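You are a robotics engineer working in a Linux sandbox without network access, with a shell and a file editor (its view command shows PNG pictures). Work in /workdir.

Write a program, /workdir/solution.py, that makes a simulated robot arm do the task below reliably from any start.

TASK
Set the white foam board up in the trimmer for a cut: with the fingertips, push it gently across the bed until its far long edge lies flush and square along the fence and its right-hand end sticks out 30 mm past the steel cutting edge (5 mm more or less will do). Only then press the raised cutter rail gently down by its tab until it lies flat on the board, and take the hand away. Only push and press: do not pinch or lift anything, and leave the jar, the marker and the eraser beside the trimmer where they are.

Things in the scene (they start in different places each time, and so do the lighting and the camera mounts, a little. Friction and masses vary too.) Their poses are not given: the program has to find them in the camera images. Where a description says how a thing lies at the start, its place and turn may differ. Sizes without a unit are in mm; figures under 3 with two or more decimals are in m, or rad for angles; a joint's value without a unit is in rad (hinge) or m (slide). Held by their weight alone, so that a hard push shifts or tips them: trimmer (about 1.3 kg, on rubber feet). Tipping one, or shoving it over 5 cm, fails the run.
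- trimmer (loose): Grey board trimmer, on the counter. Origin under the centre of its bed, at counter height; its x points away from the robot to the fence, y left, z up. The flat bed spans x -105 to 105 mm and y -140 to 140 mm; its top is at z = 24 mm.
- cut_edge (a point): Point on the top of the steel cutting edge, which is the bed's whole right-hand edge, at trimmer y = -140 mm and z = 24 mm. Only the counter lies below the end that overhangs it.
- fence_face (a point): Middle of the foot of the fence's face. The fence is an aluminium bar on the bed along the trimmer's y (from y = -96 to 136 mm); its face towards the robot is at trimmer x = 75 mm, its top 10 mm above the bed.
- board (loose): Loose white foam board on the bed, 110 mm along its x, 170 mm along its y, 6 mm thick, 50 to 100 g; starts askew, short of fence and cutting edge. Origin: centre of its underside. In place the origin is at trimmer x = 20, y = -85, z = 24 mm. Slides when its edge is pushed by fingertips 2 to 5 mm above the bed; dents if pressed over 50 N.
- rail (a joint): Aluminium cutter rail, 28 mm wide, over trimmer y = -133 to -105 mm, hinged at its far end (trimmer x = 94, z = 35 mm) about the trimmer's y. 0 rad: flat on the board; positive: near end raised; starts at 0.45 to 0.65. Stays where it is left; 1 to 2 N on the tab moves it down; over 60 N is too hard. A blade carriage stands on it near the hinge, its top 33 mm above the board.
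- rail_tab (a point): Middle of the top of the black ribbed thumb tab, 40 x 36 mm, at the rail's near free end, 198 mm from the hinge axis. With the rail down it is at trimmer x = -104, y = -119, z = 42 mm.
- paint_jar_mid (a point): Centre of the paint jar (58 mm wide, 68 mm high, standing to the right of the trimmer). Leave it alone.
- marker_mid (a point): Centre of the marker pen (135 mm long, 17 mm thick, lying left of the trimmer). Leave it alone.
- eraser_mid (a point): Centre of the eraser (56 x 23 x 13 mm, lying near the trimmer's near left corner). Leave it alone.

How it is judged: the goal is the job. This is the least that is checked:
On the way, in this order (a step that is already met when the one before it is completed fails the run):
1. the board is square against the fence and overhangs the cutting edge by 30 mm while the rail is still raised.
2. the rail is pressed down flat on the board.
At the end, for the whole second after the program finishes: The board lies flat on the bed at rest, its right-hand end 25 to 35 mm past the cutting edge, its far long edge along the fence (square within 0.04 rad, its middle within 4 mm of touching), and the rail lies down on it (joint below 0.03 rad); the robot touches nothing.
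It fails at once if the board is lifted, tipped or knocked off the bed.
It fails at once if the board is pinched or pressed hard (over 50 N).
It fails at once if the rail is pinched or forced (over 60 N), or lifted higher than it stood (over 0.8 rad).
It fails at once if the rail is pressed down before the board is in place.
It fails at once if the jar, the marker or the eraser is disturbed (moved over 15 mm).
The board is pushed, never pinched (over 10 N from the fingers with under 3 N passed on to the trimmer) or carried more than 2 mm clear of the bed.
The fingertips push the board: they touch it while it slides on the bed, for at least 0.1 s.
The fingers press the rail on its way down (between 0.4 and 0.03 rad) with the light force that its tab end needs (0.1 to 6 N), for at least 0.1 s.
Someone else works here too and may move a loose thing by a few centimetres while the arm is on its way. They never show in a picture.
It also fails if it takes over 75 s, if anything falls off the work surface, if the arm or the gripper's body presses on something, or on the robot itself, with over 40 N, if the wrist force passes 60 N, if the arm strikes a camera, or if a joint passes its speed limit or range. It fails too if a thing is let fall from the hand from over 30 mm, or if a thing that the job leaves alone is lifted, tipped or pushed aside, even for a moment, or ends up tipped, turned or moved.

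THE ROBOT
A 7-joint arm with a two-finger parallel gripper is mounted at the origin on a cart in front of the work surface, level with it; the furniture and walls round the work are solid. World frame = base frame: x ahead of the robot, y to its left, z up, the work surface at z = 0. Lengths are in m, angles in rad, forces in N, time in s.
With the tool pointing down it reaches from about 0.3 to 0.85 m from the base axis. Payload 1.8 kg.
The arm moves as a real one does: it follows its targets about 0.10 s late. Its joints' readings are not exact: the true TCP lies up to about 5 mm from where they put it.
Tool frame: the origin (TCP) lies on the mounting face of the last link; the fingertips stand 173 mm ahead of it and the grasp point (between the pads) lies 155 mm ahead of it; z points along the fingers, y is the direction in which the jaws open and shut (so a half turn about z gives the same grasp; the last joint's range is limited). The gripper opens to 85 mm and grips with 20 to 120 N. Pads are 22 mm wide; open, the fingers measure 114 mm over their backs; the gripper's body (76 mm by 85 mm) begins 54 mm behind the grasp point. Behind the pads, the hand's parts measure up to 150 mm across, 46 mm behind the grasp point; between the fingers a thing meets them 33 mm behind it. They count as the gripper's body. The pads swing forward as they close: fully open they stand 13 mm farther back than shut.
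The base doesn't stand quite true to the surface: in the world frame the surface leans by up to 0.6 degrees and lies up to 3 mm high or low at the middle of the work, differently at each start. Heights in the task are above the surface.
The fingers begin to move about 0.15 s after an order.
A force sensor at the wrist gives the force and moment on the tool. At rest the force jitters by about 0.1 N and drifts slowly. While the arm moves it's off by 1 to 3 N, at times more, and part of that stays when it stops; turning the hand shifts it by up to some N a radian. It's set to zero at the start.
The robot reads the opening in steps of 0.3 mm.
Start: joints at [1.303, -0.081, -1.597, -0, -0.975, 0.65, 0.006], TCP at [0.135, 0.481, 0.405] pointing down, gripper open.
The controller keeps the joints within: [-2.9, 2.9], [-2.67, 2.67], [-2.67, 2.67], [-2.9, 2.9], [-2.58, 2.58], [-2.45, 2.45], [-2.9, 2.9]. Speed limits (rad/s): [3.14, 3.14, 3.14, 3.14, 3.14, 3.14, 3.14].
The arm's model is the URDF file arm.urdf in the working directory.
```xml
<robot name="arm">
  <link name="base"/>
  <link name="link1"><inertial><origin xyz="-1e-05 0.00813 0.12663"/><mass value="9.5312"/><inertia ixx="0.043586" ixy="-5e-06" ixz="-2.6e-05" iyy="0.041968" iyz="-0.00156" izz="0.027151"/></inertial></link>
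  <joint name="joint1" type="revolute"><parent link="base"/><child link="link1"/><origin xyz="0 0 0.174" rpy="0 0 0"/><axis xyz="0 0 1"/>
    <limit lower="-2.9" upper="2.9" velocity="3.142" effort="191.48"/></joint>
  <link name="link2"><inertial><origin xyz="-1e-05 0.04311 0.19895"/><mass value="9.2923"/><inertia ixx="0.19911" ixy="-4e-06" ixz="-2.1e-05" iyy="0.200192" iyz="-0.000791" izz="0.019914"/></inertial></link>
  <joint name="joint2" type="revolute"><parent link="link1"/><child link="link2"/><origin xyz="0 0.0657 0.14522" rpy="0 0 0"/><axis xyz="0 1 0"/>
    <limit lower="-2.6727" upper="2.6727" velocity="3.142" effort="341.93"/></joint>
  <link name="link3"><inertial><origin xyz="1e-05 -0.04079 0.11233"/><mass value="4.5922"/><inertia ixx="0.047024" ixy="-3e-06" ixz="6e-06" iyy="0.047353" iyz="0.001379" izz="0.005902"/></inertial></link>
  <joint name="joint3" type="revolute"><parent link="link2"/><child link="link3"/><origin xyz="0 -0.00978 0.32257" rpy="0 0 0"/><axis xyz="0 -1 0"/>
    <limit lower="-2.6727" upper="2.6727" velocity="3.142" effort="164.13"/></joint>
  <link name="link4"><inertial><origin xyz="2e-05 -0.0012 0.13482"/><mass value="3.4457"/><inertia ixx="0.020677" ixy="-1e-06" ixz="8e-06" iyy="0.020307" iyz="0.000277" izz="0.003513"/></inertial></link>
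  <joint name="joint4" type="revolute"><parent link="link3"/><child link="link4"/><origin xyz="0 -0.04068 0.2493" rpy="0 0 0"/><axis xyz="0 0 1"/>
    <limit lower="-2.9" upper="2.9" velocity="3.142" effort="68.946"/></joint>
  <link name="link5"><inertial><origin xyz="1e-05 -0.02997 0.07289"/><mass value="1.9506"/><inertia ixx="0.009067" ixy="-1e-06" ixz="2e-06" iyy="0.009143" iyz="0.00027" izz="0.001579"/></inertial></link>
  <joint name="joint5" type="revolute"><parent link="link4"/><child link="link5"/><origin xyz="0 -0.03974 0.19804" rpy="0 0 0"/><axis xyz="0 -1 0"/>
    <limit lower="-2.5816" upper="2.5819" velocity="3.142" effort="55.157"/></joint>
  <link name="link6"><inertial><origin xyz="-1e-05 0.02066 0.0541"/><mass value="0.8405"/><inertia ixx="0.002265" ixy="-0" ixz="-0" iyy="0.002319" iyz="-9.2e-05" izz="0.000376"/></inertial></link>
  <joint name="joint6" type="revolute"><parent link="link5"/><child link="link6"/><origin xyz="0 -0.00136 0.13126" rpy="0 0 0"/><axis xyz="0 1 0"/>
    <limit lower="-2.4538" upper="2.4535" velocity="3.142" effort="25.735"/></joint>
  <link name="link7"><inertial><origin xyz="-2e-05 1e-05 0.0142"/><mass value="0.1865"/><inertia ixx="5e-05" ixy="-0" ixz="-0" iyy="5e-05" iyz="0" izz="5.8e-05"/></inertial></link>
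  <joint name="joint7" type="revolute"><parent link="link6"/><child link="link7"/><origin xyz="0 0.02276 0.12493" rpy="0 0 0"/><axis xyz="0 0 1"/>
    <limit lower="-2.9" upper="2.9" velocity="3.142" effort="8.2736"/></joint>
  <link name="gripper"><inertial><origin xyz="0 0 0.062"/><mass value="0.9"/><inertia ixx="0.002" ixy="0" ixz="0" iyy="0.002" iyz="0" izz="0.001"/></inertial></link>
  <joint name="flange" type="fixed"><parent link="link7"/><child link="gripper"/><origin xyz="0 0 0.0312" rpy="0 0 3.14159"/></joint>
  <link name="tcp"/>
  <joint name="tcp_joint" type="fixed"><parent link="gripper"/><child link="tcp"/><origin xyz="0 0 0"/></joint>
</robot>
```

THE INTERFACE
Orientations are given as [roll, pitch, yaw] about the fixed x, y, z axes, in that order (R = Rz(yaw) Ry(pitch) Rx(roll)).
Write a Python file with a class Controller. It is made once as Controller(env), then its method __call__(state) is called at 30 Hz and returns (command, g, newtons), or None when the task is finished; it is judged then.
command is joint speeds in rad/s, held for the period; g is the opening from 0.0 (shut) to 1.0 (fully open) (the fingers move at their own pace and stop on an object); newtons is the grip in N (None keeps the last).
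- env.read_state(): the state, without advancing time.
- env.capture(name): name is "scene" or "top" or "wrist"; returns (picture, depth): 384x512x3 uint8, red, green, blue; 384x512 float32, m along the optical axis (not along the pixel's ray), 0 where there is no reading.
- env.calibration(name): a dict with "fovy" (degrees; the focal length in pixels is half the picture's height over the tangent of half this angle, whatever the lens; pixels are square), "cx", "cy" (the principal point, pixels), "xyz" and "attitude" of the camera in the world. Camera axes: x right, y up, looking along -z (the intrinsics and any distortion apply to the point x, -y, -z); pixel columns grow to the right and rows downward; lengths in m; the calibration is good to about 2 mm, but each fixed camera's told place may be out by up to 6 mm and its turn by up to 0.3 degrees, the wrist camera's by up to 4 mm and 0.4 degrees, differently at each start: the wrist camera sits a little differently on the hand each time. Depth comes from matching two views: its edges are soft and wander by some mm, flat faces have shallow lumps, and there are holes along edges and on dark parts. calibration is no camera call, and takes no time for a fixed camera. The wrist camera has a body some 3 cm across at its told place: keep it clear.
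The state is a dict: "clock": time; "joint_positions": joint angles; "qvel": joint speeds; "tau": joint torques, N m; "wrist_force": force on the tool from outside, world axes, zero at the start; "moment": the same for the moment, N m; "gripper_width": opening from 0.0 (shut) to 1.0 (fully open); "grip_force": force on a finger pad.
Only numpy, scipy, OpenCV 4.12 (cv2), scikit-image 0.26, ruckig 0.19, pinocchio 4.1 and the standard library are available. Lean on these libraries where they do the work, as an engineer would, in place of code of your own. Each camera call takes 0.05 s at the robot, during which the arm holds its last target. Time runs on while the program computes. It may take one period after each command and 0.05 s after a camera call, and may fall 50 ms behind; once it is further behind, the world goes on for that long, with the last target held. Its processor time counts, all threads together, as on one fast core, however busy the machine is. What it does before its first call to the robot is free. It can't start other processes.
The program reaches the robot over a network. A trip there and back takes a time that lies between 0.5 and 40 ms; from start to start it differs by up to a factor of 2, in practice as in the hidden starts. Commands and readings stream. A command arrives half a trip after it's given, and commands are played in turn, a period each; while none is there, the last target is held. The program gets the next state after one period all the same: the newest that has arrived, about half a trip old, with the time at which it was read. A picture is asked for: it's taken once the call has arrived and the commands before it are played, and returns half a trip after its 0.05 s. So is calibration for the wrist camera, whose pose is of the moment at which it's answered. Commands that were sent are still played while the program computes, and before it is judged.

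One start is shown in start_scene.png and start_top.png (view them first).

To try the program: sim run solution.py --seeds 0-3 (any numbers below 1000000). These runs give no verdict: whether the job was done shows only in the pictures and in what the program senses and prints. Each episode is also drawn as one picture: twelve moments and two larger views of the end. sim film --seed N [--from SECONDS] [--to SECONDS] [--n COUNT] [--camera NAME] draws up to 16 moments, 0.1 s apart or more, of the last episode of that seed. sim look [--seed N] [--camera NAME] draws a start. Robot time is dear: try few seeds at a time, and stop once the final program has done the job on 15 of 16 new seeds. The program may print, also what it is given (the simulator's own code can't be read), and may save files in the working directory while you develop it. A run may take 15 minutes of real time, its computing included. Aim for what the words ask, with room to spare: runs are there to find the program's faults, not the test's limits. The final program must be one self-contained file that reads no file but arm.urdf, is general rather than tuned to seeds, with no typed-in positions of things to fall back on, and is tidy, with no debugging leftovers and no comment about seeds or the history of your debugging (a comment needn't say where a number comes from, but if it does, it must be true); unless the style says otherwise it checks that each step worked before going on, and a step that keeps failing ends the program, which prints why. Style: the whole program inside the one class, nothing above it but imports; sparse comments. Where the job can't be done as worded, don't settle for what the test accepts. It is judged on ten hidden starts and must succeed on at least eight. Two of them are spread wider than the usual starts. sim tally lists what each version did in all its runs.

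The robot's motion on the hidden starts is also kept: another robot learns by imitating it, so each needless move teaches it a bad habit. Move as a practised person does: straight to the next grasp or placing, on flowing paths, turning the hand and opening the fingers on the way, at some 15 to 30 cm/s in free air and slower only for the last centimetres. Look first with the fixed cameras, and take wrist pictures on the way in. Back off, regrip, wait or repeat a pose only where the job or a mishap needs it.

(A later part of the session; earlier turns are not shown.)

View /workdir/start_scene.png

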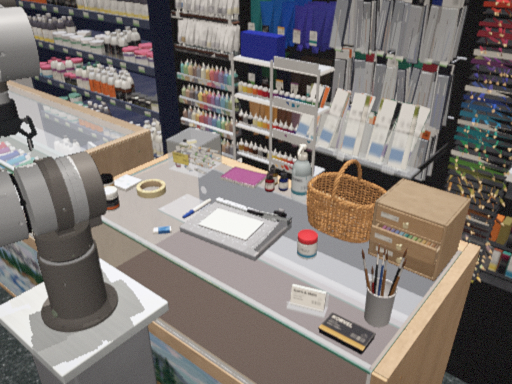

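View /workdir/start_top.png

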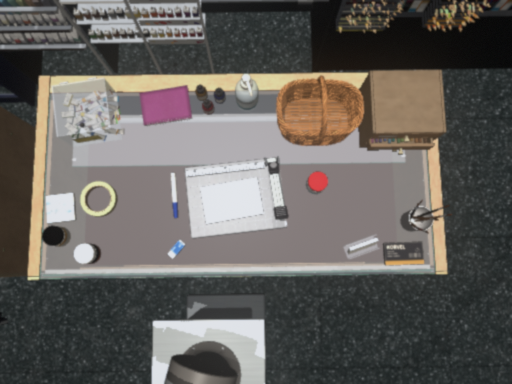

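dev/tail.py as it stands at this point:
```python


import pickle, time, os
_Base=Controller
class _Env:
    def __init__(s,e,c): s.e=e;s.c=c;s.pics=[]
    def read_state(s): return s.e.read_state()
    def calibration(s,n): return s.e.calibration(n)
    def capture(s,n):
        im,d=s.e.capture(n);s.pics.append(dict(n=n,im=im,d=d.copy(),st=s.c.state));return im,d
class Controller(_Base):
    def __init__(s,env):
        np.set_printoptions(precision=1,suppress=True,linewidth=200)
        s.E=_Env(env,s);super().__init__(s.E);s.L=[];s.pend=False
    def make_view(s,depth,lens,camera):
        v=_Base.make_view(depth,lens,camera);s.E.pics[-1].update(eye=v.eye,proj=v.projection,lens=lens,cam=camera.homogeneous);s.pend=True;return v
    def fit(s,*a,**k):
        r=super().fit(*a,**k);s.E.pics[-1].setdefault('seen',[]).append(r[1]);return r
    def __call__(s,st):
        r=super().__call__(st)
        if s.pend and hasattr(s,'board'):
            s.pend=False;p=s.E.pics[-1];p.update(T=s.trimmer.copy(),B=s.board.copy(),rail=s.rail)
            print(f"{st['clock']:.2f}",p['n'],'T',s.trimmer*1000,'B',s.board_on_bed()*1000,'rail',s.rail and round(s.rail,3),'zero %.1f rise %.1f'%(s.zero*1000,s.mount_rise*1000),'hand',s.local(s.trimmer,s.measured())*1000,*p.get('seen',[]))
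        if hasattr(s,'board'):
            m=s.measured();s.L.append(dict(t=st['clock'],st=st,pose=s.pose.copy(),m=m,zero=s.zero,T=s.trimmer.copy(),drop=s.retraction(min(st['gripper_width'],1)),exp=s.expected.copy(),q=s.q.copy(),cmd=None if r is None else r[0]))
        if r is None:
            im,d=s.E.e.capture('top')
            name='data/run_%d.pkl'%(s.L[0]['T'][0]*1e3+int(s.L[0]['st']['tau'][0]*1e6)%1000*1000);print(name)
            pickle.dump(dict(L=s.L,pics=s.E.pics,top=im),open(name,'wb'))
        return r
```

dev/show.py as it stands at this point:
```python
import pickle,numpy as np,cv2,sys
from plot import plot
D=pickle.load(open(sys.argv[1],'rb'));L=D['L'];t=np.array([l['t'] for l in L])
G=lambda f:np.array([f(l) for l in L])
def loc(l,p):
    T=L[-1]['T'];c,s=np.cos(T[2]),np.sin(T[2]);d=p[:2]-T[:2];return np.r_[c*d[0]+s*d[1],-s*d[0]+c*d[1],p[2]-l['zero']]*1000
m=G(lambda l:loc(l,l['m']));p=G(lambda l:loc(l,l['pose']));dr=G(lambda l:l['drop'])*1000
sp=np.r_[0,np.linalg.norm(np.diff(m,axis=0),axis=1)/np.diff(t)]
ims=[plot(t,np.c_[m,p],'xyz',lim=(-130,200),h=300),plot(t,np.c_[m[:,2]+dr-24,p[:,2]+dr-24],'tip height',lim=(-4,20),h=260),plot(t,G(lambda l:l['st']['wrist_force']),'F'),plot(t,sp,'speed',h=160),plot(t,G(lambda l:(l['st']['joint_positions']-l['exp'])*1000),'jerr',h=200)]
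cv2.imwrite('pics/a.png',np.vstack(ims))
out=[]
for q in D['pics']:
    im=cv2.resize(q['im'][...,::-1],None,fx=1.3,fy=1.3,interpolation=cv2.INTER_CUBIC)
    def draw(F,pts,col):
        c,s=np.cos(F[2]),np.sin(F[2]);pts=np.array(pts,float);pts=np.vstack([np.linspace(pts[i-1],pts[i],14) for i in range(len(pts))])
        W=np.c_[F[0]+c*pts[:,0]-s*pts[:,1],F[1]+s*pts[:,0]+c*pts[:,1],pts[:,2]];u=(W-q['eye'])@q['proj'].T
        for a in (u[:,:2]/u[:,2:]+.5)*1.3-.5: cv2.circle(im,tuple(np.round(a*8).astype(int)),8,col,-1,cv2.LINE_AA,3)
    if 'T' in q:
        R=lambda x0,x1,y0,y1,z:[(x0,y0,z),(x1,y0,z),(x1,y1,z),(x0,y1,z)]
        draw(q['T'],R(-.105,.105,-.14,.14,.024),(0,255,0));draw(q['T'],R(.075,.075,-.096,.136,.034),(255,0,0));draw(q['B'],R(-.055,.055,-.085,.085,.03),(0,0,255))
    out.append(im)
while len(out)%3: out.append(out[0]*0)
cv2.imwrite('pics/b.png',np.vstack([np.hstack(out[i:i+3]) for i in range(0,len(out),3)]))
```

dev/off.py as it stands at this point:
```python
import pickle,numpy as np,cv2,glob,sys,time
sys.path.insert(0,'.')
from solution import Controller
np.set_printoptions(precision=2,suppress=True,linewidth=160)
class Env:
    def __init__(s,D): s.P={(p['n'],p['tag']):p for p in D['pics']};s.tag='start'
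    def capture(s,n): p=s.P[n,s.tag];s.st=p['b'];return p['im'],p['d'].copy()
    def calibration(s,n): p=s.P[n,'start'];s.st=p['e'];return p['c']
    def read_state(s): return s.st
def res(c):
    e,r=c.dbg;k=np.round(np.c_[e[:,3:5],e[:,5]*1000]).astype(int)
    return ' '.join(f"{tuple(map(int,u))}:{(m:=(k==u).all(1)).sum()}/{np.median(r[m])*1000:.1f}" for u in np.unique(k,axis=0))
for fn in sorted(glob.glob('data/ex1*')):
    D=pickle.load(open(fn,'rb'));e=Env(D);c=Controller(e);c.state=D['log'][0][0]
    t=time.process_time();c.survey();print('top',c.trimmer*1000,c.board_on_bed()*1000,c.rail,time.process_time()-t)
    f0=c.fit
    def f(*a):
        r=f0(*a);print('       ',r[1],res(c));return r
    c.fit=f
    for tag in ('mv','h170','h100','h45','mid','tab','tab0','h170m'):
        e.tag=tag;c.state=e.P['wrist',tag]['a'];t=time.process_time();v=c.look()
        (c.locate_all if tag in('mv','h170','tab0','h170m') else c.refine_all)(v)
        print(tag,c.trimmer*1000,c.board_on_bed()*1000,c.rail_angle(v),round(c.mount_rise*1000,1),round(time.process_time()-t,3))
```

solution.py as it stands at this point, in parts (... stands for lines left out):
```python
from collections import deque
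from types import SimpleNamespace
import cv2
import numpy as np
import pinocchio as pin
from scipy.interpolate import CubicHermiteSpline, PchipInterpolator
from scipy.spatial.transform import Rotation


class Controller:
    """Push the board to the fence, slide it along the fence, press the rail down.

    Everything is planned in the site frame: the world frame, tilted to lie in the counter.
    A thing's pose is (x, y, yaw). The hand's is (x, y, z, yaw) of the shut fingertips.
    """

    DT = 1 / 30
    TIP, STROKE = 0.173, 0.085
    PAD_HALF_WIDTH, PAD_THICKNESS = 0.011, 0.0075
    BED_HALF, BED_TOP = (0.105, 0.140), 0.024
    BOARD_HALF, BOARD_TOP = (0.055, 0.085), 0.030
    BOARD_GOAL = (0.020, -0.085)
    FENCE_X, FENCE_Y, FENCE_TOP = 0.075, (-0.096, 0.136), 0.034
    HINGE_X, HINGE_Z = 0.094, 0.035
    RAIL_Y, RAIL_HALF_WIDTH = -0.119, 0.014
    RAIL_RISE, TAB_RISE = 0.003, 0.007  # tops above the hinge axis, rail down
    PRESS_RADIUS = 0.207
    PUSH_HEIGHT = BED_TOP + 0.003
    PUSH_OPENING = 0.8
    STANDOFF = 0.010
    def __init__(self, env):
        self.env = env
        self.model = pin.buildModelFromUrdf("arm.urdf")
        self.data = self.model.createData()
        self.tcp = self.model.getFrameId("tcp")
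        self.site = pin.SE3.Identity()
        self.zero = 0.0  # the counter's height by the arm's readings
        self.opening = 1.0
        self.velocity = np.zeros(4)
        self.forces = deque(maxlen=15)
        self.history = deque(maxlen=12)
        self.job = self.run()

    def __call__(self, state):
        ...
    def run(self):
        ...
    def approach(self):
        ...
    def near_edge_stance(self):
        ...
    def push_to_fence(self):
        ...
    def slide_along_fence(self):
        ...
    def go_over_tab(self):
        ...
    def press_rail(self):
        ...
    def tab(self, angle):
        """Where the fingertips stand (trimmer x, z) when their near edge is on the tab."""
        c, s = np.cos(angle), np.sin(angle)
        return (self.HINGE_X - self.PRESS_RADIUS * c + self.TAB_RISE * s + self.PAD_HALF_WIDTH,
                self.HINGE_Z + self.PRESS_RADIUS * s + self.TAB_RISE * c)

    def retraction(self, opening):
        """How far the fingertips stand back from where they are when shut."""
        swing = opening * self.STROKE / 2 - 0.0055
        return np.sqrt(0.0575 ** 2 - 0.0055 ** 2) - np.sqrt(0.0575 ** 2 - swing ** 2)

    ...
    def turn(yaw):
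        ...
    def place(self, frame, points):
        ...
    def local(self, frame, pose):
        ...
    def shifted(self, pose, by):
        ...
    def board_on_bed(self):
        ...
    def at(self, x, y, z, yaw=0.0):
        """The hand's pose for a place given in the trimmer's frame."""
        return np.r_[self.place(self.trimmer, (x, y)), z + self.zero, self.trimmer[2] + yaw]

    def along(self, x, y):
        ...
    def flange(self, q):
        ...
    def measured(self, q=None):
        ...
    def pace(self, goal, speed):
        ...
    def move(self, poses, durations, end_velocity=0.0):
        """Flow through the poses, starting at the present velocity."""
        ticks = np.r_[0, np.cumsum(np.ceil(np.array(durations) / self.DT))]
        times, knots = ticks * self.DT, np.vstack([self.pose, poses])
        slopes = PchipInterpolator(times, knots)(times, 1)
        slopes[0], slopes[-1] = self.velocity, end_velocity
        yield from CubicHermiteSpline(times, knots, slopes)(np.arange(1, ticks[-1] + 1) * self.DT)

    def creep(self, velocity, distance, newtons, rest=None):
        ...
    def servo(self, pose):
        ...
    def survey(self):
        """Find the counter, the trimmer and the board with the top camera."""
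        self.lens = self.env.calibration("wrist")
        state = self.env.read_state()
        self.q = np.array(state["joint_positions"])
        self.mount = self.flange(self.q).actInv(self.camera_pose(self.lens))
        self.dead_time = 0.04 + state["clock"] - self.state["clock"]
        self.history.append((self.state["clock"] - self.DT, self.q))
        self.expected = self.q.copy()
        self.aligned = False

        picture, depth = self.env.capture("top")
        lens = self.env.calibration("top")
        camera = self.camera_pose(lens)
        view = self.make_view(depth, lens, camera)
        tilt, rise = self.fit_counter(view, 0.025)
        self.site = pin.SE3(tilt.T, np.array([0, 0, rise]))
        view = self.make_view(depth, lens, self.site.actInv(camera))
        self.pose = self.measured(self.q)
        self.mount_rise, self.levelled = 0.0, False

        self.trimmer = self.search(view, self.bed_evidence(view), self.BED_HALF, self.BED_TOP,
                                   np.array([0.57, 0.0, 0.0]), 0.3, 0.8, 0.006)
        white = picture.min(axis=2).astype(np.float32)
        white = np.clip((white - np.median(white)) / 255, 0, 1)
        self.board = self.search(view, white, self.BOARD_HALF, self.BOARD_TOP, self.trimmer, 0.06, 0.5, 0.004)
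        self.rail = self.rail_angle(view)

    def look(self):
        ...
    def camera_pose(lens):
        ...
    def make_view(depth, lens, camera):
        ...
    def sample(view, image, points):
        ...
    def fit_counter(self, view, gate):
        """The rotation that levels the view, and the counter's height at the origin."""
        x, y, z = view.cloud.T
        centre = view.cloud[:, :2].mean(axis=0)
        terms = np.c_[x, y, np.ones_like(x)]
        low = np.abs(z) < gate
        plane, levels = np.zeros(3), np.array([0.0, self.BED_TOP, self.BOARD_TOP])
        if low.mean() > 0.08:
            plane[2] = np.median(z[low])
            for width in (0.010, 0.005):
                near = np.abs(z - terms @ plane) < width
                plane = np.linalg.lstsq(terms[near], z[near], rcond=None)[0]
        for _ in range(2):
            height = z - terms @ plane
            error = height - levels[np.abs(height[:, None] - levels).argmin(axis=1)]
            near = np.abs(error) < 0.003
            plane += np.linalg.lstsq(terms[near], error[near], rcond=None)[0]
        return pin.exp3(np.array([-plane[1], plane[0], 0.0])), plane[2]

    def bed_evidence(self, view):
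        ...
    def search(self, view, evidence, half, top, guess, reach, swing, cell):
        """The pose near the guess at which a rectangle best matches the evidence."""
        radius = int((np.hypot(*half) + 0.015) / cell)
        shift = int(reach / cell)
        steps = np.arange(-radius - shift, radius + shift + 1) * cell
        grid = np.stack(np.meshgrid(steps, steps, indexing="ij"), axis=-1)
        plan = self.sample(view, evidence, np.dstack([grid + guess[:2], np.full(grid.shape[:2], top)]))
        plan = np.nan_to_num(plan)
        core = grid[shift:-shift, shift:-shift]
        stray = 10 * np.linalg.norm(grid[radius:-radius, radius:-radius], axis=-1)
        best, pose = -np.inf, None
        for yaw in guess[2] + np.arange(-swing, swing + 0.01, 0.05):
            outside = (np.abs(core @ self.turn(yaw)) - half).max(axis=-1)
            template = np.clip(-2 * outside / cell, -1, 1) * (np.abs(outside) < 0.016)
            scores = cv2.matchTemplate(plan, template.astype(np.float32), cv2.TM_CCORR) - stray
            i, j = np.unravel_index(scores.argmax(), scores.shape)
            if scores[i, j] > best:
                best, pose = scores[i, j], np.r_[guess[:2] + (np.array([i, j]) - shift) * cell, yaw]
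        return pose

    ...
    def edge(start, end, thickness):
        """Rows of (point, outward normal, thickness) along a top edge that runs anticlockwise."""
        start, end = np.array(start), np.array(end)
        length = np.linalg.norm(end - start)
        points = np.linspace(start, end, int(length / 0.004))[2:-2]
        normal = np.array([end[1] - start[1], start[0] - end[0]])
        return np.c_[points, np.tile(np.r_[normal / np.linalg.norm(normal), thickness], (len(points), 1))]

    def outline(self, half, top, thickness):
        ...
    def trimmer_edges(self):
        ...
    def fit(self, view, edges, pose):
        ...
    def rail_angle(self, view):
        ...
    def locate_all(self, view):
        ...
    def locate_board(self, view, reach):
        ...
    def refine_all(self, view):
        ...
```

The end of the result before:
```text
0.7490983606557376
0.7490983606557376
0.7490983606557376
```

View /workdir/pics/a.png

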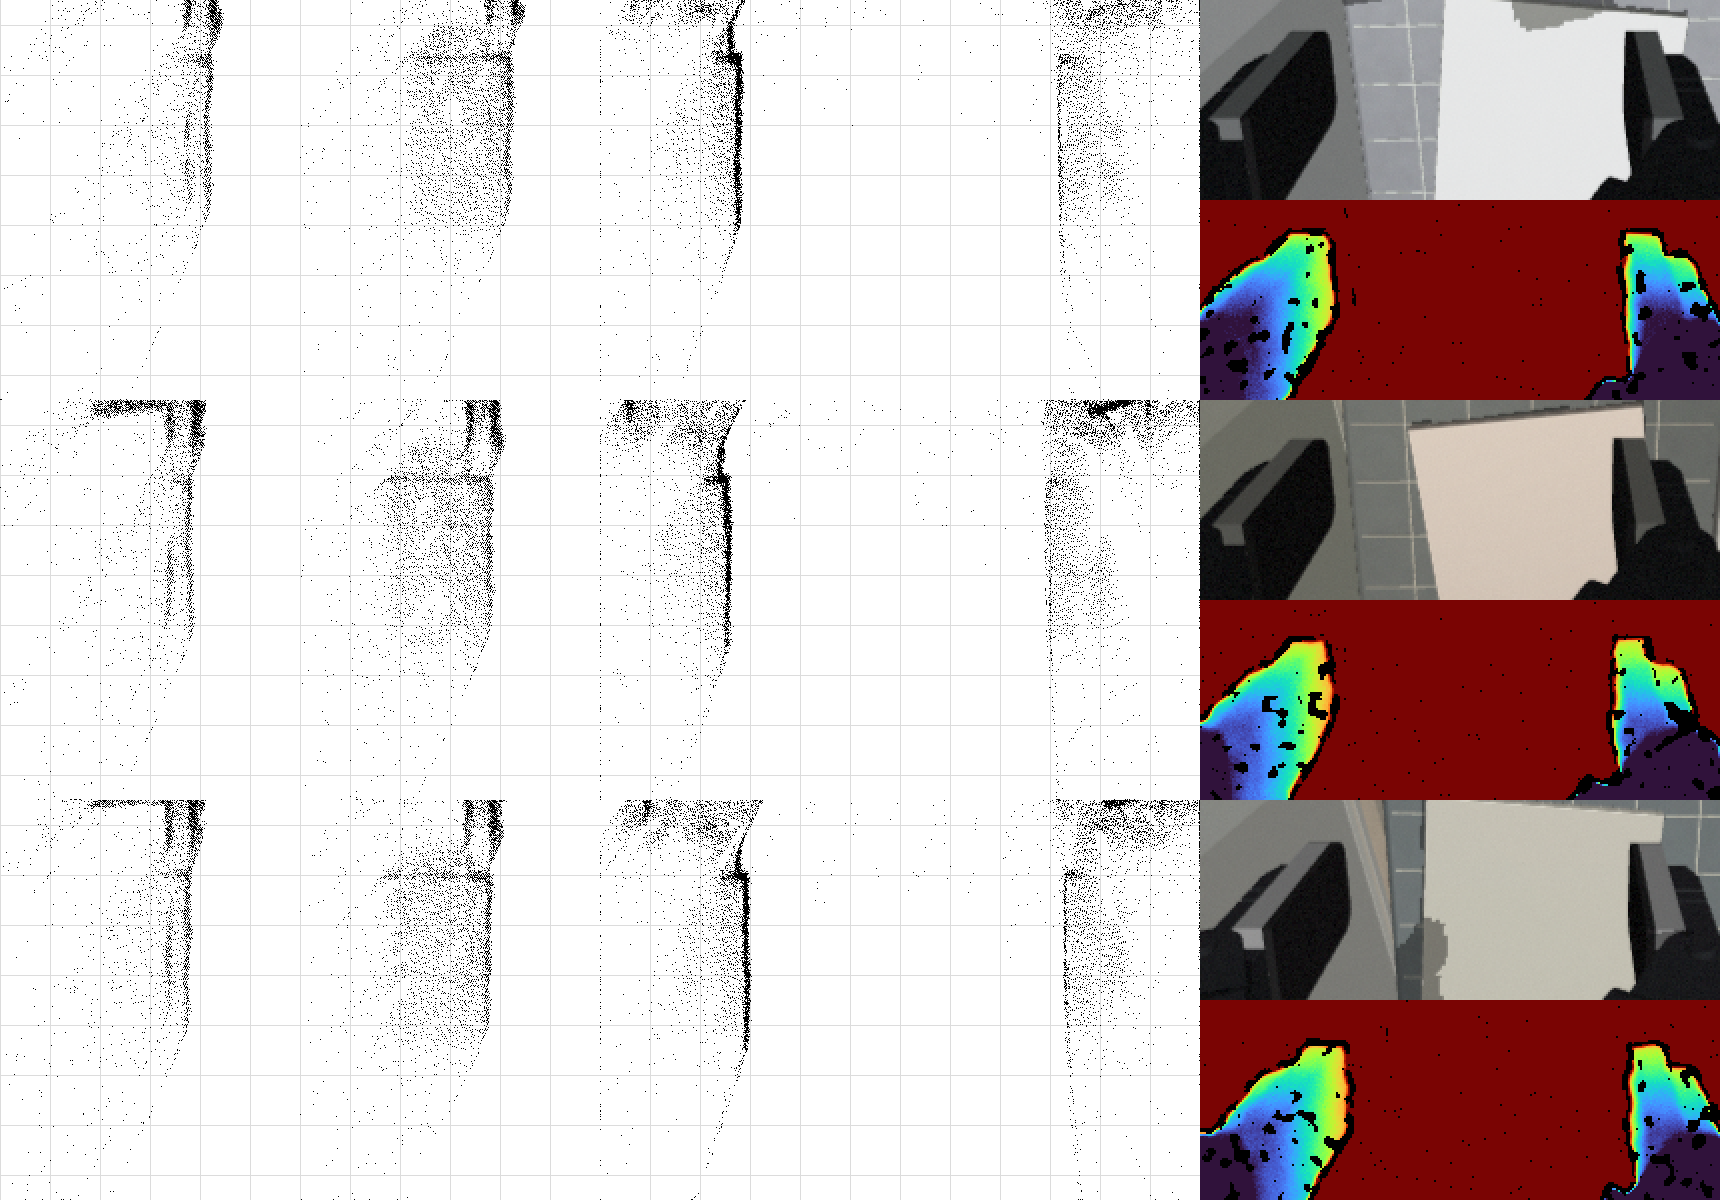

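```bash
cd /workdir; cat > solution.py <<'E'
from collections import deque
from types import SimpleNamespace

import cv2
import numpy as np
import pinocchio as pin
from scipy.interpolate import CubicHermiteSpline, PchipInterpolator
from scipy.spatial.transform import Rotation
from scipy.stats import gaussian_kde


class Controller:
    """Push the board to the fence, slide it along the fence, press the rail down.

    Everything is planned in the site frame: the world frame, tilted to lie in the counter.
    A thing's pose is (x, y, yaw). The hand's is (x, y, z, yaw) of the shut fingertips.
    """

    DT = 1 / 30
    TRIES = 3
    START = np.array([1.303, -0.081, -1.597, 0.0, -0.975, 0.65, 0.006])
    STICTION = np.array([4.0, 4.2, 6.0, 3.5, 3.6, 3.3, 0.0]) * 1e-3  # joint friction over servo stiffness
    TIP, STROKE = 0.173, 0.085
    PAD_HALF_WIDTH, PAD_THICKNESS, PAD_LENGTH = 0.011, 0.0075, 0.0375

    BED_HALF, BED_TOP = (0.105, 0.140), 0.024
    BOARD_HALF, BOARD_TOP = (0.055, 0.085), 0.030
    BOARD_GOAL = (0.020, -0.085)
    FENCE_X, FENCE_Y, FENCE_TOP = 0.075, (-0.096, 0.136), 0.034
    HINGE_X, HINGE_Z = 0.094, 0.035
    RAIL_Y, RAIL_HALF_WIDTH = -0.119, 0.014
    RAIL_RISE, TAB_RISE = 0.005, 0.007  # their tops above the hinge axis, rail down

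    PUSH_OPENING = 0.8
    STANDOFF = 0.007
    HOVER = 0.042
    PRESS_RADIUS = 0.207

    def __init__(self, env):
        self.env = env
        self.model = pin.buildModelFromUrdf("arm.urdf")
        self.data = self.model.createData()
        self.tcp = self.model.getFrameId("tcp")
        self.site = pin.SE3.Identity()
        self.zero = 0.0  # the counter's height by the arm's readings
        self.push_height = self.BED_TOP + 0.0032
        self.lead = self.PAD_THICKNESS  # from the hand's axis to the edge that it pushes
        self.opening = 1.0
        self.velocity = np.zeros(4)
        self.friction, self.absorbed = np.zeros(7), np.zeros(7)
        self.forces = deque(maxlen=20)
        self.job = self.run()

    def __call__(self, state):
        self.state = state
        self.forces.append(np.array(state["wrist_force"]))
        pose = next(self.job, None)
        return None if pose is None else (self.servo(pose), self.opening, 20.0)

    # The job

    def run(self):
        try:
            self.survey()
            yield from self.set_board()
            yield from self.lower_rail()
        except RuntimeError as error:
            print("Stopped:", error)
            if self.levelled and self.pose[2] - self.zero < 0.10:
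                yield from self.move([self.pose + [0, 0, 0.05, 0]], [0.6])

    def set_board(self):
        for _ in range(self.TRIES + 1):
            try:
                yield from self.approach()
                if not self.is_flush():
                    yield from self.push_to_fence()
                yield from self.slide_along_fence()
                yield from self.inspect_from_tab()
                return
            except UserWarning as mishap:
                print("Mishap:", mishap)
        raise RuntimeError("could not set the board in place")

    def approach(self):
        """Come in above the board's near edge, and find everything anew on the way."""
        x, y = self.near_edge_stance()
        hand_x, hand_y, _ = self.local(self.trimmer, self.pose)
        height = self.pose[2] - self.zero
        path = [self.at(x - 0.005, np.clip(hand_y, y, y + 0.035), 0.155)]
        if height < 0.06:
            path.insert(0, self.at(hand_x, hand_y, 0.075))
        elif hand_y < -0.05:
            path.insert(0, self.at(hand_x, -0.03, height))
        heading = self.at(x, y, 0.075) - path[-1]
        if height >= 0.06:
            self.opening = self.PUSH_OPENING
        yield from self.move(path, self.pace(path, 0.22), heading)
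        self.locate(self.look(), 0.09)

    def near_edge_stance(self):
        x, y, yaw = self.board_on_bed()
        hand_y = max(y, -0.012)  # keeps the knuckles clear of the raised rail
        edge = x - self.BOARD_HALF[0] / np.cos(yaw) - (hand_y - y) * np.tan(yaw)
        span = self.PUSH_OPENING * self.STROKE / 2 + self.PAD_THICKNESS
        return edge - span * abs(np.tan(yaw)) - self.STANDOFF - self.PAD_HALF_WIDTH, hand_y

    def push_to_fence(self):
        """Two spread fingertips on the near edge square the board up against the fence."""
        self.opening = self.PUSH_OPENING
        drop = self.retraction(self.PUSH_OPENING)
        hover = self.at(*self.near_edge_stance(), self.HOVER - drop)
        yield from self.move([hover], self.pace([hover], 0.13), np.array([0, 0, -0.04, 0]))
        self.locate(self.look(), 0.05)

        x, y = self.near_edge_stance()
        z = self.push_height - drop
        flush = self.FENCE_X - 2 * self.BOARD_HALF[0] - self.PAD_HALF_WIDTH
        creep = self.along(0.012, 0)
        yield from self.land(x, y, z, drop, self.along(0.015, 0))
        near = self.at(max(flush - 0.003, x + 0.005), y, z)
        yield from self.gently(self.move([near], self.pace([near], 0.045), creep))
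        if not (yield from self.until_resisted(self.glide(creep, 0.008), creep, 2.0)):
            raise UserWarning("did not feel the board reach the fence")
        self.board = np.r_[self.place(self.trimmer, (self.BOARD_GOAL[0], self.board_on_bed()[1])), self.trimmer[2]]
        lifted = self.at(flush - 0.004, y + 0.004, self.BOARD_TOP + 0.006)
        yield from self.move([lifted], [0.3], self.along(0, 0.06) + [0, 0, 0.05, 0])

    def end_stance(self):
        """Behind the left end, a little on the near side so that the board hugs the fence."""
        return self.BOARD_GOAL[0] - 0.012, self.board_on_bed()[1] + self.BOARD_HALF[1] + self.lead + self.STANDOFF

    def slide_along_fence(self):
        self.opening = 0.0
        hover = self.at(*self.end_stance(), self.HOVER)
        path = [0.35 * self.pose + 0.65 * hover, hover]
        path[0][2] = max(path[0][2], hover[2] + 0.012)
        yield from self.move(path, self.pace(path, 0.15), np.array([0, 0, -0.04, 0]))
        self.locate(self.look(), 0.05)
        if not self.is_flush():
            raise UserWarning("the board is not against the fence")

        x, y = self.end_stance()
        y_end = self.BOARD_GOAL[1] + self.BOARD_HALF[1] + self.lead
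        yield from self.land(x, y, self.push_height, 0.0, self.along(0, -0.015))
        end = self.at(x + 0.05 * (y - y_end), y_end, self.push_height)
        yield from self.gently(self.move([end, end], [self.pace([end], 0.06)[0], 0.1]))

    def land(self, x, y, z, drop, onward):
        """Bring the fingertips down behind an edge, stepping across first if it has shifted."""
        path = [self.at(x, y, z)]
        if np.linalg.norm(path[0][:2] - self.pose[:2]) > 0.008:
            path.insert(0, self.at(x, y, self.BOARD_TOP + 0.006 - drop))
        yield from self.gently(self.move(path, self.pace(path, 0.035), onward))

    def inspect_from_tab(self):
        x, y, _ = self.local(self.trimmer, self.pose)
        tab_x, tab_z = self.tab(self.rail)
        path = [self.at(x - 0.004, y + 0.004, self.BOARD_TOP + 0.012),
                self.at((x + tab_x) / 2, -0.020, tab_z - 0.010),
                self.at(tab_x, -0.075, tab_z + 0.030),
                self.at(tab_x, self.RAIL_Y, tab_z + 0.020)]
        yield from self.move(path, [0.3, 0.55, 0.4, 0.45], np.array([0, 0, -0.04, 0]))
        self.board = np.r_[self.place(self.trimmer, self.BOARD_GOAL), self.trimmer[2]]
        self.locate(self.look(), 0.11)
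        short = self.board_on_bed()[1] - self.BOARD_GOAL[1]
        if short < -0.005:
            raise RuntimeError("the board overhangs too far and cannot be pushed back past the rail")
        if short > 0.0035:
            self.lead -= short if short < 0.007 else 0.0
            raise UserWarning("the board does not overhang enough")
        if not self.is_flush():
            raise UserWarning("the board has left the fence")

    def is_flush(self):
        x, _, yaw = self.board_on_bed()
        return self.BOARD_GOAL[0] - x < 0.0035 and abs(yaw) < 0.035

    def lower_rail(self):
        down = np.array([0, 0, -0.016, 0])
        for _ in range(self.TRIES):
            angles = np.linspace(max(self.rail, 0.05), 0.02, 5)
            path = [self.at(x, self.RAIL_Y, z) for x, z in map(self.tab, angles)]
            durations = self.pace(path, 0.11, 0.1) * [1.6, 1.1, 1.0, 1.0, 1.7]
            if not (yield from self.until_resisted(self.move(path, durations, down), down, 9.0)):
                yield from self.until_resisted(self.glide(down, 0.012), down, 3.0)
            away = self.pose + [0, 0, 0.10, 0]
            yield from self.move([away, away], [0.75, 0.1])
            self.rail = self.rail_angle(self.look())
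            if self.rail < 0.02:
                return
            print("Mishap: the rail is not down")
        raise RuntimeError("could not press the rail down")

    def tab(self, angle):
        """Where the fingertips stand (trimmer x, z) when their near edge is on the tab."""
        x, z = self.on_rail(angle, self.PRESS_RADIUS, self.TAB_RISE)
        return x + self.PAD_HALF_WIDTH, z

    def on_rail(self, angle, radius, rise):
        c, s = np.cos(angle), np.sin(angle)
        return self.HINGE_X - radius * c + rise * s, self.HINGE_Z + radius * s + rise * c

    def retraction(self, opening):
        """How far the fingertips stand back from where they are when shut."""
        link, offset = 0.0575, 0.0055
        return np.sqrt(link ** 2 - offset ** 2) - np.sqrt(link ** 2 - (opening * self.STROKE / 2 - offset) ** 2)

    # Frames

    @staticmethod
    def turn(yaw):
        return np.array([[np.cos(yaw), -np.sin(yaw)], [np.sin(yaw), np.cos(yaw)]])

    def place(self, frame, points):
        return np.asarray(points) @ self.turn(frame[2]).T + frame[:2]

    def local(self, frame, pose):
        return np.r_[(pose[:2] - frame[:2]) @ self.turn(frame[2]), pose[-1] - frame[2]]

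    def board_on_bed(self):
        return self.local(self.trimmer, self.board)

    def at(self, x, y, z):
        """The hand's pose for a place given in the trimmer's frame."""
        return np.r_[self.place(self.trimmer, (x, y)), z + self.zero, self.trimmer[2]]

    def along(self, x, y):
        return np.r_[self.turn(self.trimmer[2]) @ (x, y), 0, 0]

    def flange(self, q):
        pin.framesForwardKinematics(self.model, self.data, q)
        return self.data.oMf[self.tcp].copy()

    # Motion

    def pace(self, path, speed, least=0.35):
        lengths = np.linalg.norm(np.diff(np.vstack([self.pose, path])[:, :3], axis=0), axis=1)
        return np.maximum(lengths / speed, least)

    def move(self, path, durations, end_velocity=0.0):
        """Flow through the poses, starting at the present velocity."""
        ticks = np.r_[0, np.cumsum(np.ceil(np.array(durations) / self.DT))]
        times, knots = ticks * self.DT, np.vstack([self.pose, path])
        slopes = PchipInterpolator(times, knots)(times, 1)
        slopes[0], slopes[-1] = self.velocity, end_velocity
        yield from CubicHermiteSpline(times, knots, slopes)(np.arange(1, ticks[-1] + 1) * self.DT)

    def glide(self, velocity, distance):
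        for _ in range(int(distance / np.linalg.norm(velocity) / self.DT)):
            yield self.pose + velocity * self.DT

    def until_resisted(self, motion, direction, newtons):
        """Follow the motion until the force against the direction rises; returns whether it did."""
        rest = np.median(self.forces, axis=0)
        for pose in motion:
            yield pose
            if (rest - self.forces[-1]) @ direction[:3] > newtons * np.linalg.norm(direction):
                self.velocity = np.zeros(4)
                return True
        return False

    def gently(self, motion):
        """Follow a motion that should meet no more than the board's own friction."""
        rest = np.median(self.forces, axis=0)
        for pose in motion:
            yield pose
            force = self.forces[-1] - rest
            if np.linalg.norm(force) > 7.0:
                self.velocity = np.zeros(4)
                raise UserWarning(f"the fingertips met {np.round(force)} N")

    def servo(self, pose):
        """Joint speeds that reach the pose in one period."""
        self.slant *= 0.93
        turn = pin.exp3(self.slant) @ self.upright(pose[3])
        point = self.site.act(pose[:3]) - self.TIP * turn[:, 2]
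        q = self.q.copy()
        for _ in range(2):
            now = self.flange(q)
            jacobian = pin.computeFrameJacobian(self.model, self.data, q, self.tcp, pin.LOCAL_WORLD_ALIGNED)
            error = np.r_[point - now.translation, pin.log3(turn @ now.rotation.T)]
            q += np.linalg.lstsq(jacobian, error, rcond=1e-3)[0]

        # A joint that reverses is led through its friction, until its own integrator takes over.
        before = self.friction - self.absorbed
        self.friction = np.clip(self.friction + (q - self.q) / 0.001, -1, 1)
        self.absorbed += 0.2 * before
        step = q - self.q + self.STICTION * (self.friction - self.absorbed - before)
        self.velocity = (pose - self.pose) / self.DT
        self.pose, self.q = pose, q
        return np.clip(step / self.DT, -2.5, 2.5)

    def upright(self, yaw):
        return self.site.rotation @ pin.rpy.rpyToMatrix(np.pi, 0.0, yaw)

    # Looking

    def survey(self):
        """Find the counter, the trimmer and the board with the top camera."""
        self.levelled = False
        self.lens = self.env.calibration("wrist")
        q = np.array(self.env.read_state()["joint_positions"])
        self.mount = self.flange(q).actInv(self.camera_pose(self.lens))
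        # The arm may have sagged a little from the target that it holds.
        self.q = self.START.copy() if np.abs(q - self.START).max() < 0.03 else q

        picture, depth = self.env.capture("top")
        lens = self.env.calibration("top")
        camera = self.camera_pose(lens)
        tilt, rise = self.fit_counter(self.make_view(depth, lens, camera), 0.025)
        self.site = pin.SE3(tilt.T, np.array([0, 0, rise]))
        hand = self.flange(self.q)
        yaw = pin.rpy.matrixToRpy(self.site.rotation.T @ hand.rotation)[2]
        self.pose = np.r_[self.site.actInv(hand.act(np.array([0, 0, self.TIP]))), yaw]
        self.slant = pin.log3(hand.rotation @ self.upright(yaw).T)

        view = self.make_view(depth, lens, self.site.actInv(camera))
        within_reach = np.array([0.57, 0.0, 0.0])
        self.trimmer = self.search(view, self.bed_evidence(view), self.BED_HALF, self.BED_TOP,
                                   within_reach, 0.3, 0.8, 0.006)
        white = picture.min(axis=2).astype(np.float32) / 255
        self.board = self.search(view, white - np.median(white), self.BOARD_HALF, self.BOARD_TOP,
                                 self.trimmer, 0.06, 0.5, 0.004)
        self.rail = self.rail_angle(view)

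    def look(self):
        """A wrist view, tied to the fingertips and levelled against the counter and the bed."""
        state = self.state
        _, depth = self.env.capture("wrist")
        delay = self.env.read_state()["clock"] - 0.05 - state["clock"]
        hand = self.site.actInv(self.flange(state["joint_positions"] + state["qvel"] * delay))
        if abs(state["gripper_width"] - self.PUSH_OPENING) < 0.01:
            self.find_fingertips(depth, state["gripper_width"])
        lowered = pin.SE3(np.eye(3), np.array([0, 0, -self.zero]))
        tilt, rise = self.fit_counter(self.make_view(depth, self.lens, lowered * hand * self.mount), 0.016)
        tip = (lowered * hand).act(np.array([0, 0, self.TIP]))
        camera = pin.SE3(tilt, tip - tilt @ tip) * lowered * hand * self.mount
        self.mount = (lowered * hand).actInv(camera)
        rise -= (tilt @ np.r_[tip[:2], 0])[2]
        self.zero += rise
        self.levelled = True
        camera.translation -= np.array([0, 0, rise])
        return self.make_view(depth, self.lens, camera)

    def find_fingertips(self, depth, opening):
        """Correct the camera's place on the hand by three faces of the finger pads."""
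        points = self.make_view(depth, self.lens, self.mount, 1).cloud
        gap = opening * self.STROKE / 2
        ledge = self.TIP - self.retraction(opening) - self.PAD_LENGTH
        x, y, z = (points[(points[:, 2] < self.TIP) & (np.abs(points[:, 0]) < 0.02)] - [0, 0, ledge]).T
        shank = (z > 0.010) & (z < 0.027)
        dy = self.peak((y + gap)[shank & (np.abs(x) < 0.005)])
        behind = np.abs(y - dy) - gap
        dx = self.peak((x - self.PAD_HALF_WIDTH)[shank & (behind > 0.0015) & (behind < 0.005)])
        dz = self.peak(z[(np.abs(x - dx) < 0.008) & (behind > 0.0005) & (behind < 0.004)])
        self.mount.translation -= np.array([dx, dy, dz])

    @staticmethod
    def peak(values):
        values = values[np.abs(values) < 0.007]
        if len(values) < 30:
            raise UserWarning("could not see the fingertips")
        grid = np.linspace(-0.006, 0.006, 121)
        return grid[gaussian_kde(values, 0.0005 / values.std())(grid).argmax()]

    def locate(self, view, reach):
        """Update the trimmer and the board, either of which may have moved by up to the reach."""
        trimmer, support = self.fit(view, self.trimmer_edges(), self.trimmer)
        if support[0] < 10 or not self.explains_bed(view, trimmer):
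            guess = self.search(view, self.bed_evidence(view), self.BED_HALF, self.BED_TOP,
                                self.trimmer, 0.08, 0.4, 0.006)
            trimmer, support = self.fit(view, self.trimmer_edges(), guess)
        if support[0] < 10:
            raise UserWarning("could not see the trimmer")
        self.trimmer = trimmer

        z = view.height
        evidence = (np.abs(z - self.BOARD_TOP) < 0.0025).astype(np.float32) - (z < self.BOARD_TOP - 0.0035)
        guess = self.search(view, evidence, self.BOARD_HALF, self.BOARD_TOP, self.board, reach, 0.4, 0.004)
        board, support = self.fit(view, self.outline(self.BOARD_HALF, self.BOARD_TOP, 0.006), guess)
        if support.sum() < 12:
            raise UserWarning("could not see the board")
        self.board = board

    def explains_bed(self, view, trimmer):
        points = view.cloud[np.abs(view.cloud[:, 2] - self.BED_TOP) < 0.002]
        outside = (np.abs((points[:, :2] - trimmer[:2]) @ self.turn(trimmer[2])) - self.BED_HALF).max(axis=1)
        counter = view.cloud[np.abs(view.cloud[:, 2]) < 0.002]
        inside = (self.BED_HALF - np.abs((counter[:, :2] - trimmer[:2]) @ self.turn(trimmer[2]))).min(axis=1)
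        return ((outside > 0.004) & (outside < 0.02)).sum() + (inside > 0.004).sum() < 25

    def rail_angle(self, view):
        x, y = ((view.cloud[:, :2] - self.trimmer[:2]) @ self.turn(self.trimmer[2])).T
        out, up = self.HINGE_X - x, view.cloud[:, 2] - self.HINGE_Z
        radius = np.hypot(out, up)
        on = (np.abs(y - self.RAIL_Y) < 0.012) & (radius > 0.08) & (radius < 0.17) & (up > -0.002) & (up < out)
        if on.sum() < 4:
            raise RuntimeError("could not see the rail")
        return np.median(np.arctan2(up[on], out[on]) - self.RAIL_RISE / radius[on])

    # Depth pictures

    @staticmethod
    def camera_pose(lens):
        optical = Rotation.from_euler("xyz", lens["attitude"]).as_matrix() * [1, -1, -1]
        return pin.SE3(optical, np.array(lens["xyz"]))

    @staticmethod
    def make_view(depth, lens, camera, stride=3):
        rows, columns = depth.shape
        f = rows / 2 / np.tan(np.radians(lens["fovy"]) / 2)
        matrix = np.array([[f, 0, lens["cx"]], [0, f, lens["cy"]], [0, 0, 1]])
        rays = (camera.rotation @ np.linalg.inv(matrix)).astype(np.float32)
        eye = camera.translation.copy()
        depth = cv2.medianBlur(depth, 3)
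        depth[depth <= 0] = np.nan
        u, v = np.arange(columns, dtype=np.float32), np.arange(rows, dtype=np.float32)[:, None]
        x, y, z = (depth * (a * u + b * v + c) + np.float32(e) for (a, b, c), e in zip(rays, eye))
        valid = np.isfinite(z[::stride, ::stride])
        cloud = np.stack([axis[::stride, ::stride][valid] for axis in (x, y, z)], axis=1).astype(float)
        return SimpleNamespace(height=z, cloud=cloud, eye=eye, projection=matrix @ camera.rotation.T)

    @staticmethod
    def sample(view, image, points):
        pixels = (points - view.eye) @ view.projection.T
        pixels = (pixels[..., :2] / pixels[..., 2:]).astype(np.float32)
        return cv2.remap(image, pixels, None, cv2.INTER_LINEAR, borderValue=np.nan)

    def fit_counter(self, view, gate):
        """The rotation that levels the view, and the counter's height at the origin."""
        x, y, z = view.cloud[::2].T
        terms = np.c_[x, y, np.ones_like(x)]
        plane, levels = np.zeros(3), np.array([0.0, self.BED_TOP, self.BOARD_TOP])
        low = np.abs(z) < gate
        if not self.levelled:
            plane[2] = np.median(z[low])
            for width in (0.010, 0.005):
                near = np.abs(z - terms @ plane) < width
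                plane = np.linalg.lstsq(terms[near], z[near], rcond=None)[0]
        for _ in range(3):
            height = z - terms @ plane
            error = height - levels[np.abs(height[:, None] - levels).argmin(axis=1)]
            near = np.abs(error) < 0.003
            plane += np.linalg.lstsq(terms[near], error[near], rcond=None)[0]
        return pin.exp3(np.array([-plane[1], plane[0], 0.0])), plane[2]

    @staticmethod
    def bed_evidence(view):
        z = view.height
        return ((z > 0.016) & (z < 0.042)).astype(np.float32) - (z < 0.010)

    def search(self, view, evidence, half, top, guess, reach, swing, cell):
        """The pose near the guess at which a rectangle best matches the evidence."""
        radius, shift = int((np.hypot(*half) + 0.015) / cell), int(reach / cell)
        steps = np.arange(-radius - shift, radius + shift + 1) * cell
        grid = np.stack(np.meshgrid(steps, steps, indexing="ij"), axis=-1)
        plan = self.sample(view, evidence, np.dstack([grid + guess[:2], np.full(grid.shape[:2], top)]))
        plan = np.nan_to_num(plan)
        core = grid[shift:-shift, shift:-shift]
        stray = 20 * np.linalg.norm(grid[radius:-radius, radius:-radius], axis=-1)
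        best, pose = -np.inf, None
        for yaw in guess[2] + np.arange(-swing, swing + 0.01, 0.05):
            outside = (np.abs(core @ self.turn(yaw)) - half).max(axis=-1)
            template = np.clip(-2 * outside / cell, -1, 1) * (np.abs(outside) < 0.016)
            scores = cv2.matchTemplate(plan, template.astype(np.float32), cv2.TM_CCORR) - stray
            i, j = np.unravel_index(scores.argmax(), scores.shape)
            if scores[i, j] > best:
                best, pose = scores[i, j], np.r_[guess[:2] + (np.array([i, j]) - shift) * cell, yaw]
        return pose

    @staticmethod
    def edge(start, end, thickness):
        """Rows of (point, outward normal, thickness) along a top edge that runs anticlockwise."""
        start, end = np.array(start), np.array(end)
        points = np.linspace(start, end, int(np.linalg.norm(end - start) / 0.004))[2:-2]
        normal = np.array([end[1] - start[1], start[0] - end[0]])
        return np.c_[points, np.tile(np.r_[normal / np.linalg.norm(normal), thickness], (len(points), 1))]

    def outline(self, half, top, thickness):
        x, y = half
        corners = [(-x, -y, top), (x, -y, top), (x, y, top), (-x, y, top)]
        return np.vstack([self.edge(corners[i - 1], corners[i], thickness) for i in range(4)])

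    def trimmer_edges(self):
        (x0, z0), (x1, z1) = (self.on_rail(self.rail, radius, self.RAIL_RISE) for radius in (0.070, 0.175))
        right, left = self.RAIL_Y - self.RAIL_HALF_WIDTH, self.RAIL_Y + self.RAIL_HALF_WIDTH
        return np.vstack([
            self.outline(self.BED_HALF, self.BED_TOP, 0.020),
            self.edge((self.FENCE_X, self.FENCE_Y[1], self.FENCE_TOP),
                      (self.FENCE_X, self.FENCE_Y[0], self.FENCE_TOP), 0.010),
            self.edge((x0, left, z0), (x1, left, z1), 0.008),
            self.edge((x1, right, z1), (x0, right, z0), 0.008)])

    def fit(self, view, edges, pose):
        """Lay the edges on the steps in the height picture; also counts the points that fix x and y."""
        top, thickness = edges[:, 2], edges[:, 5]
        offsets = np.linspace(-0.009, 0.009, 25)
        for _ in range(3):
            points, normals = self.place(pose, edges[:, :2]), edges[:, 3:5] @ self.turn(pose[2]).T
            # A side face turned to the camera widens the step.
            facing = np.maximum(((view.eye[:2] - points) * normals).sum(axis=1), 0)
            side = thickness * facing / (view.eye[2] - top)
            across = points[:, None] + normals[:, None] * (offsets + side[:, None] / 2)[..., None]
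            z = self.sample(view, view.height, np.dstack([across, np.tile(top[:, None], len(offsets))]))
            inner, outer = z[:, :3].mean(axis=1), z[:, -3:].mean(axis=1)
            seen = ((np.abs(inner - top) < 0.004) & (inner - outer > 0.0045)
                    & (np.isnan(z).sum(axis=1) < 6) & ~(z > top[:, None] + 0.005).any(axis=1))
            drop = (inner - outer)[seen]
            share = np.nan_to_num((z[seen] - outer[seen, None]) / drop[:, None], nan=0.5)
            error = (share.sum(axis=1) - len(offsets) / 2) * (offsets[1] - offsets[0])
            error -= side[seen] * np.maximum(1 - thickness[seen] / drop, 0) / 2
            arm, normals = points[seen] - pose[:2], normals[seen]
            jacobian = np.c_[normals, arm[:, 0] * normals[:, 1] - arm[:, 1] * normals[:, 0]]
            weights = np.ones(len(error))
            for _ in range(4):
                weighted = jacobian.T * weights
                step = np.linalg.solve(weighted @ jacobian + np.diag([1, 1, 0.003]), weighted @ error)
                weights = 1 / (1 + ((error - jacobian @ step) / 0.0015) ** 2)
            pose = pose + step
        return pose, weights @ edges[seen, 3:5] ** 2
E
python - <<'E'
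import re
s=open('/workdir/dev/tail.py').read()
s=s.replace("def make_view(s,depth,lens,camera):\n        v=_Base.make_view(depth,lens,camera);","def measured(s):\n        h=s.site.actInv(s.flange(s.state['joint_positions']));return np.r_[h.act(np.array([0,0,s.TIP])),np.arctan2(h.rotation[1,0],h.rotation[0,0])]\n    def find_fingertips(s,*a):\n        m=s.mount.translation.copy();super().find_fingertips(*a);print('   fingers',(m-s.mount.translation)*1000)\n    def make_view(s,depth,lens,camera,*a):\n        v=_Base.make_view(depth,lens,camera,*a);")
s=s.replace("'zero %.1f rise %.1f'%(s.zero*1000,s.mount_rise*1000)","'zero %.1f'%(s.zero*1000)").replace("exp=s.expected.copy(),","")
open('/workdir/dev/tail.py','w').write(s)
s=open('/workdir/dev/show.py').read()
s=s.replace("plot(t,G(lambda l:(l['st']['joint_positions']-l['exp'])*1000),'jerr',h=200)","plot(t[:-1],np.array([l['cmd'] for l in L[:-1]]),'cmd',h=200)")
open('/workdir/dev/show.py','w').write(s)
s=open('/workdir/dev/off.py').read()
s=s[:s.index('def res')]+'''
for fn in sorted(glob.glob('data/ex1*')):
    D=pickle.load(open(fn,'rb'));e=Env(D);c=Controller(e);c.state=D['log'][0][0];c.PUSH_OPENING=.75
    t=time.process_time();c.survey();print('top',c.trimmer*1000,c.board_on_bed()*1000,c.rail,time.process_time()-t)
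    for tag in ('h170','h100','h45','mid','tab','tab0','h170m'):
        e.tag=tag;c.state=e.P['wrist',tag]['a'];t=time.process_time();v=c.look();t1=time.process_time()-t
        try: c.locate(v,.05)
        except UserWarning as w: print(w)
        print(tag,c.trimmer*1000,c.board_on_bed()*1000,round(c.zero*1000,1),c.mount.translation*1000,round(t1,3),round(time.process_time()-t,3))
for k in range(6):
    D=pickle.load(open(f'data/cap{k}.pkl','rb'));c.lens=D['wrist'][2];c.mount=c.flange(D['st']['joint_positions']).actInv(c.camera_pose(c.lens))
    for i in range(2):
        m=c.mount.translation.copy();c.find_fingertips(D['wrist'][1],1.);print((m-c.mount.translation)*1000,end=' ')
    print()
'''
open('/workdir/dev/off.py','w').write(s)
E
OMP_NUM_THREADS=1 python dev/off.py
```

```text
top [ 492.  -48. -150.] [ -8.51   2.76 -50.  ] 0.6342561835438574 0.054916035999999946
h170 [ 499.87  -44.51 -117.19] [ -12.65   -3.87 -126.74] 5.5 [70.58 20.4  33.09] 0.015 0.033
h100 [ 499.75  -45.2  -125.76] [ -11.62   -3.37 -111.21] 5.6 [70.52 20.35 32.97] 0.015 0.032
h45 [ 500.03  -45.55 -126.48] [ -9.25  -2.94 -83.35] 5.4 [70.47 20.54 32.99] 0.011 0.029
mid [ 498.9   -45.72 -127.74] [ -11.12   -3.69 -116.92] 5.8 [70.55 19.99 32.99] 0.01 0.028
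tab [ 499.1   -44.75 -124.04] [ -12.28   -5.32 -127.75] 6.5 [70.65 20.39 33.09] 0.003 0.02
tab0 [ 499.19  -46.72 -125.93] [ -12.66   -3.34 -124.57] 6.5 [71.59 20.51 33.59] 0.003 0.021
h170m [ 499.01  -44.96 -125.29] [ -12.82   -2.39 -127.99] 5.4 [71.21 19.89 33.59] 0.013 0.031
top [ 504.  -48. -150.] [ -7.91  -1.2  150.  ] 0.5371932295093607 0.05007127800000011
h170 [ 510.3   -42.82 -130.14] [ -9.61  -8.17 119.07] 10.5 [74.06 22.8  28.59] 0.017 0.034
h100 [ 510.66  -43.42 -133.37] [ -9.29  -8.13 103.81] 10.5 [74.09 22.89 28.55] 0.014 0.031
h45 [ 510.73  -44.   -136.51] [ -6.73  -7.31 127.06] 10.5 [73.98 22.87 28.49] 0.012 0.029
mid [ 510.26  -44.08 -132.84] [ -8.94  -8.1  102.3 ] 11.3 [73.99 22.85 28.44] 0.01 0.026
tab [ 509.08  -42.89 -135.55] [ -9.05  -8.68 113.97] 12.1 [74.06 23.25 28.55] 0.003 0.02
tab0 [ 509.11  -44.52 -139.62] [ -9.73  -7.38 119.69] 12.1 [75.99 23.3  29.56] 0.004 0.02
h170m [ 510.11  -42.9  -134.56] [ -9.25  -7.55 113.87] 10.7 [75.49 21.27 29.09] 0.011 0.028
top [ 522.  -66. -200.] [-31.36  -6.36 -50.  ] 0.6151500468180181 0.051524658999999806
h170 [ 533.05  -64.41 -176.31] [-33.53  -7.   -91.58] 10.2 [75.41 20.7  30.23] 0.018 0.036
h100 [ 533.49  -64.35 -181.34] [-32.87  -7.09 -70.11] 9.3 [75.26 20.52 30.61] 0.01 0.027
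h45 [ 533.06  -64.35 -186.05] [-32.83  -7.02 -73.62] 8.8 [75.13 20.43 30.54] 0.011 0.027
mid [ 533.46  -65.48 -179.48] [-33.82  -6.64 -84.85] 8.7 [75.24 20.25 30.68] 0.009 0.026
tab [ 531.14  -64.54 -176.77] [ -33.36   -7.99 -106.89] 9.5 [75.16 20.48 30.67] 0.003 0.021
tab0 [ 532.39  -65.95 -192.37] [-35.65  -8.89 -74.7 ] 9.5 [76.   19.24 30.94] 0.003 0.022
h170m [ 532.65  -64.91 -182.52] [-33.96  -6.14 -72.05] 10.1 [74.4  18.67 29.65] 0.011 0.03
[-3.8  0.4  1.1] [0. 0. 0.] 
[-0.5  0.1 -1.9] [ 0.  -0.1  0. ] 
[-2.  -2.6 -1.3] [0. 0. 0.] 
[-2.5  1.3 -2.4] [0.  0.1 0. ] 
[1.6 0.6 2.2] [0. 0. 0.] 
[0.3 0.3 2.3] [0.1 0.  0. ]
```

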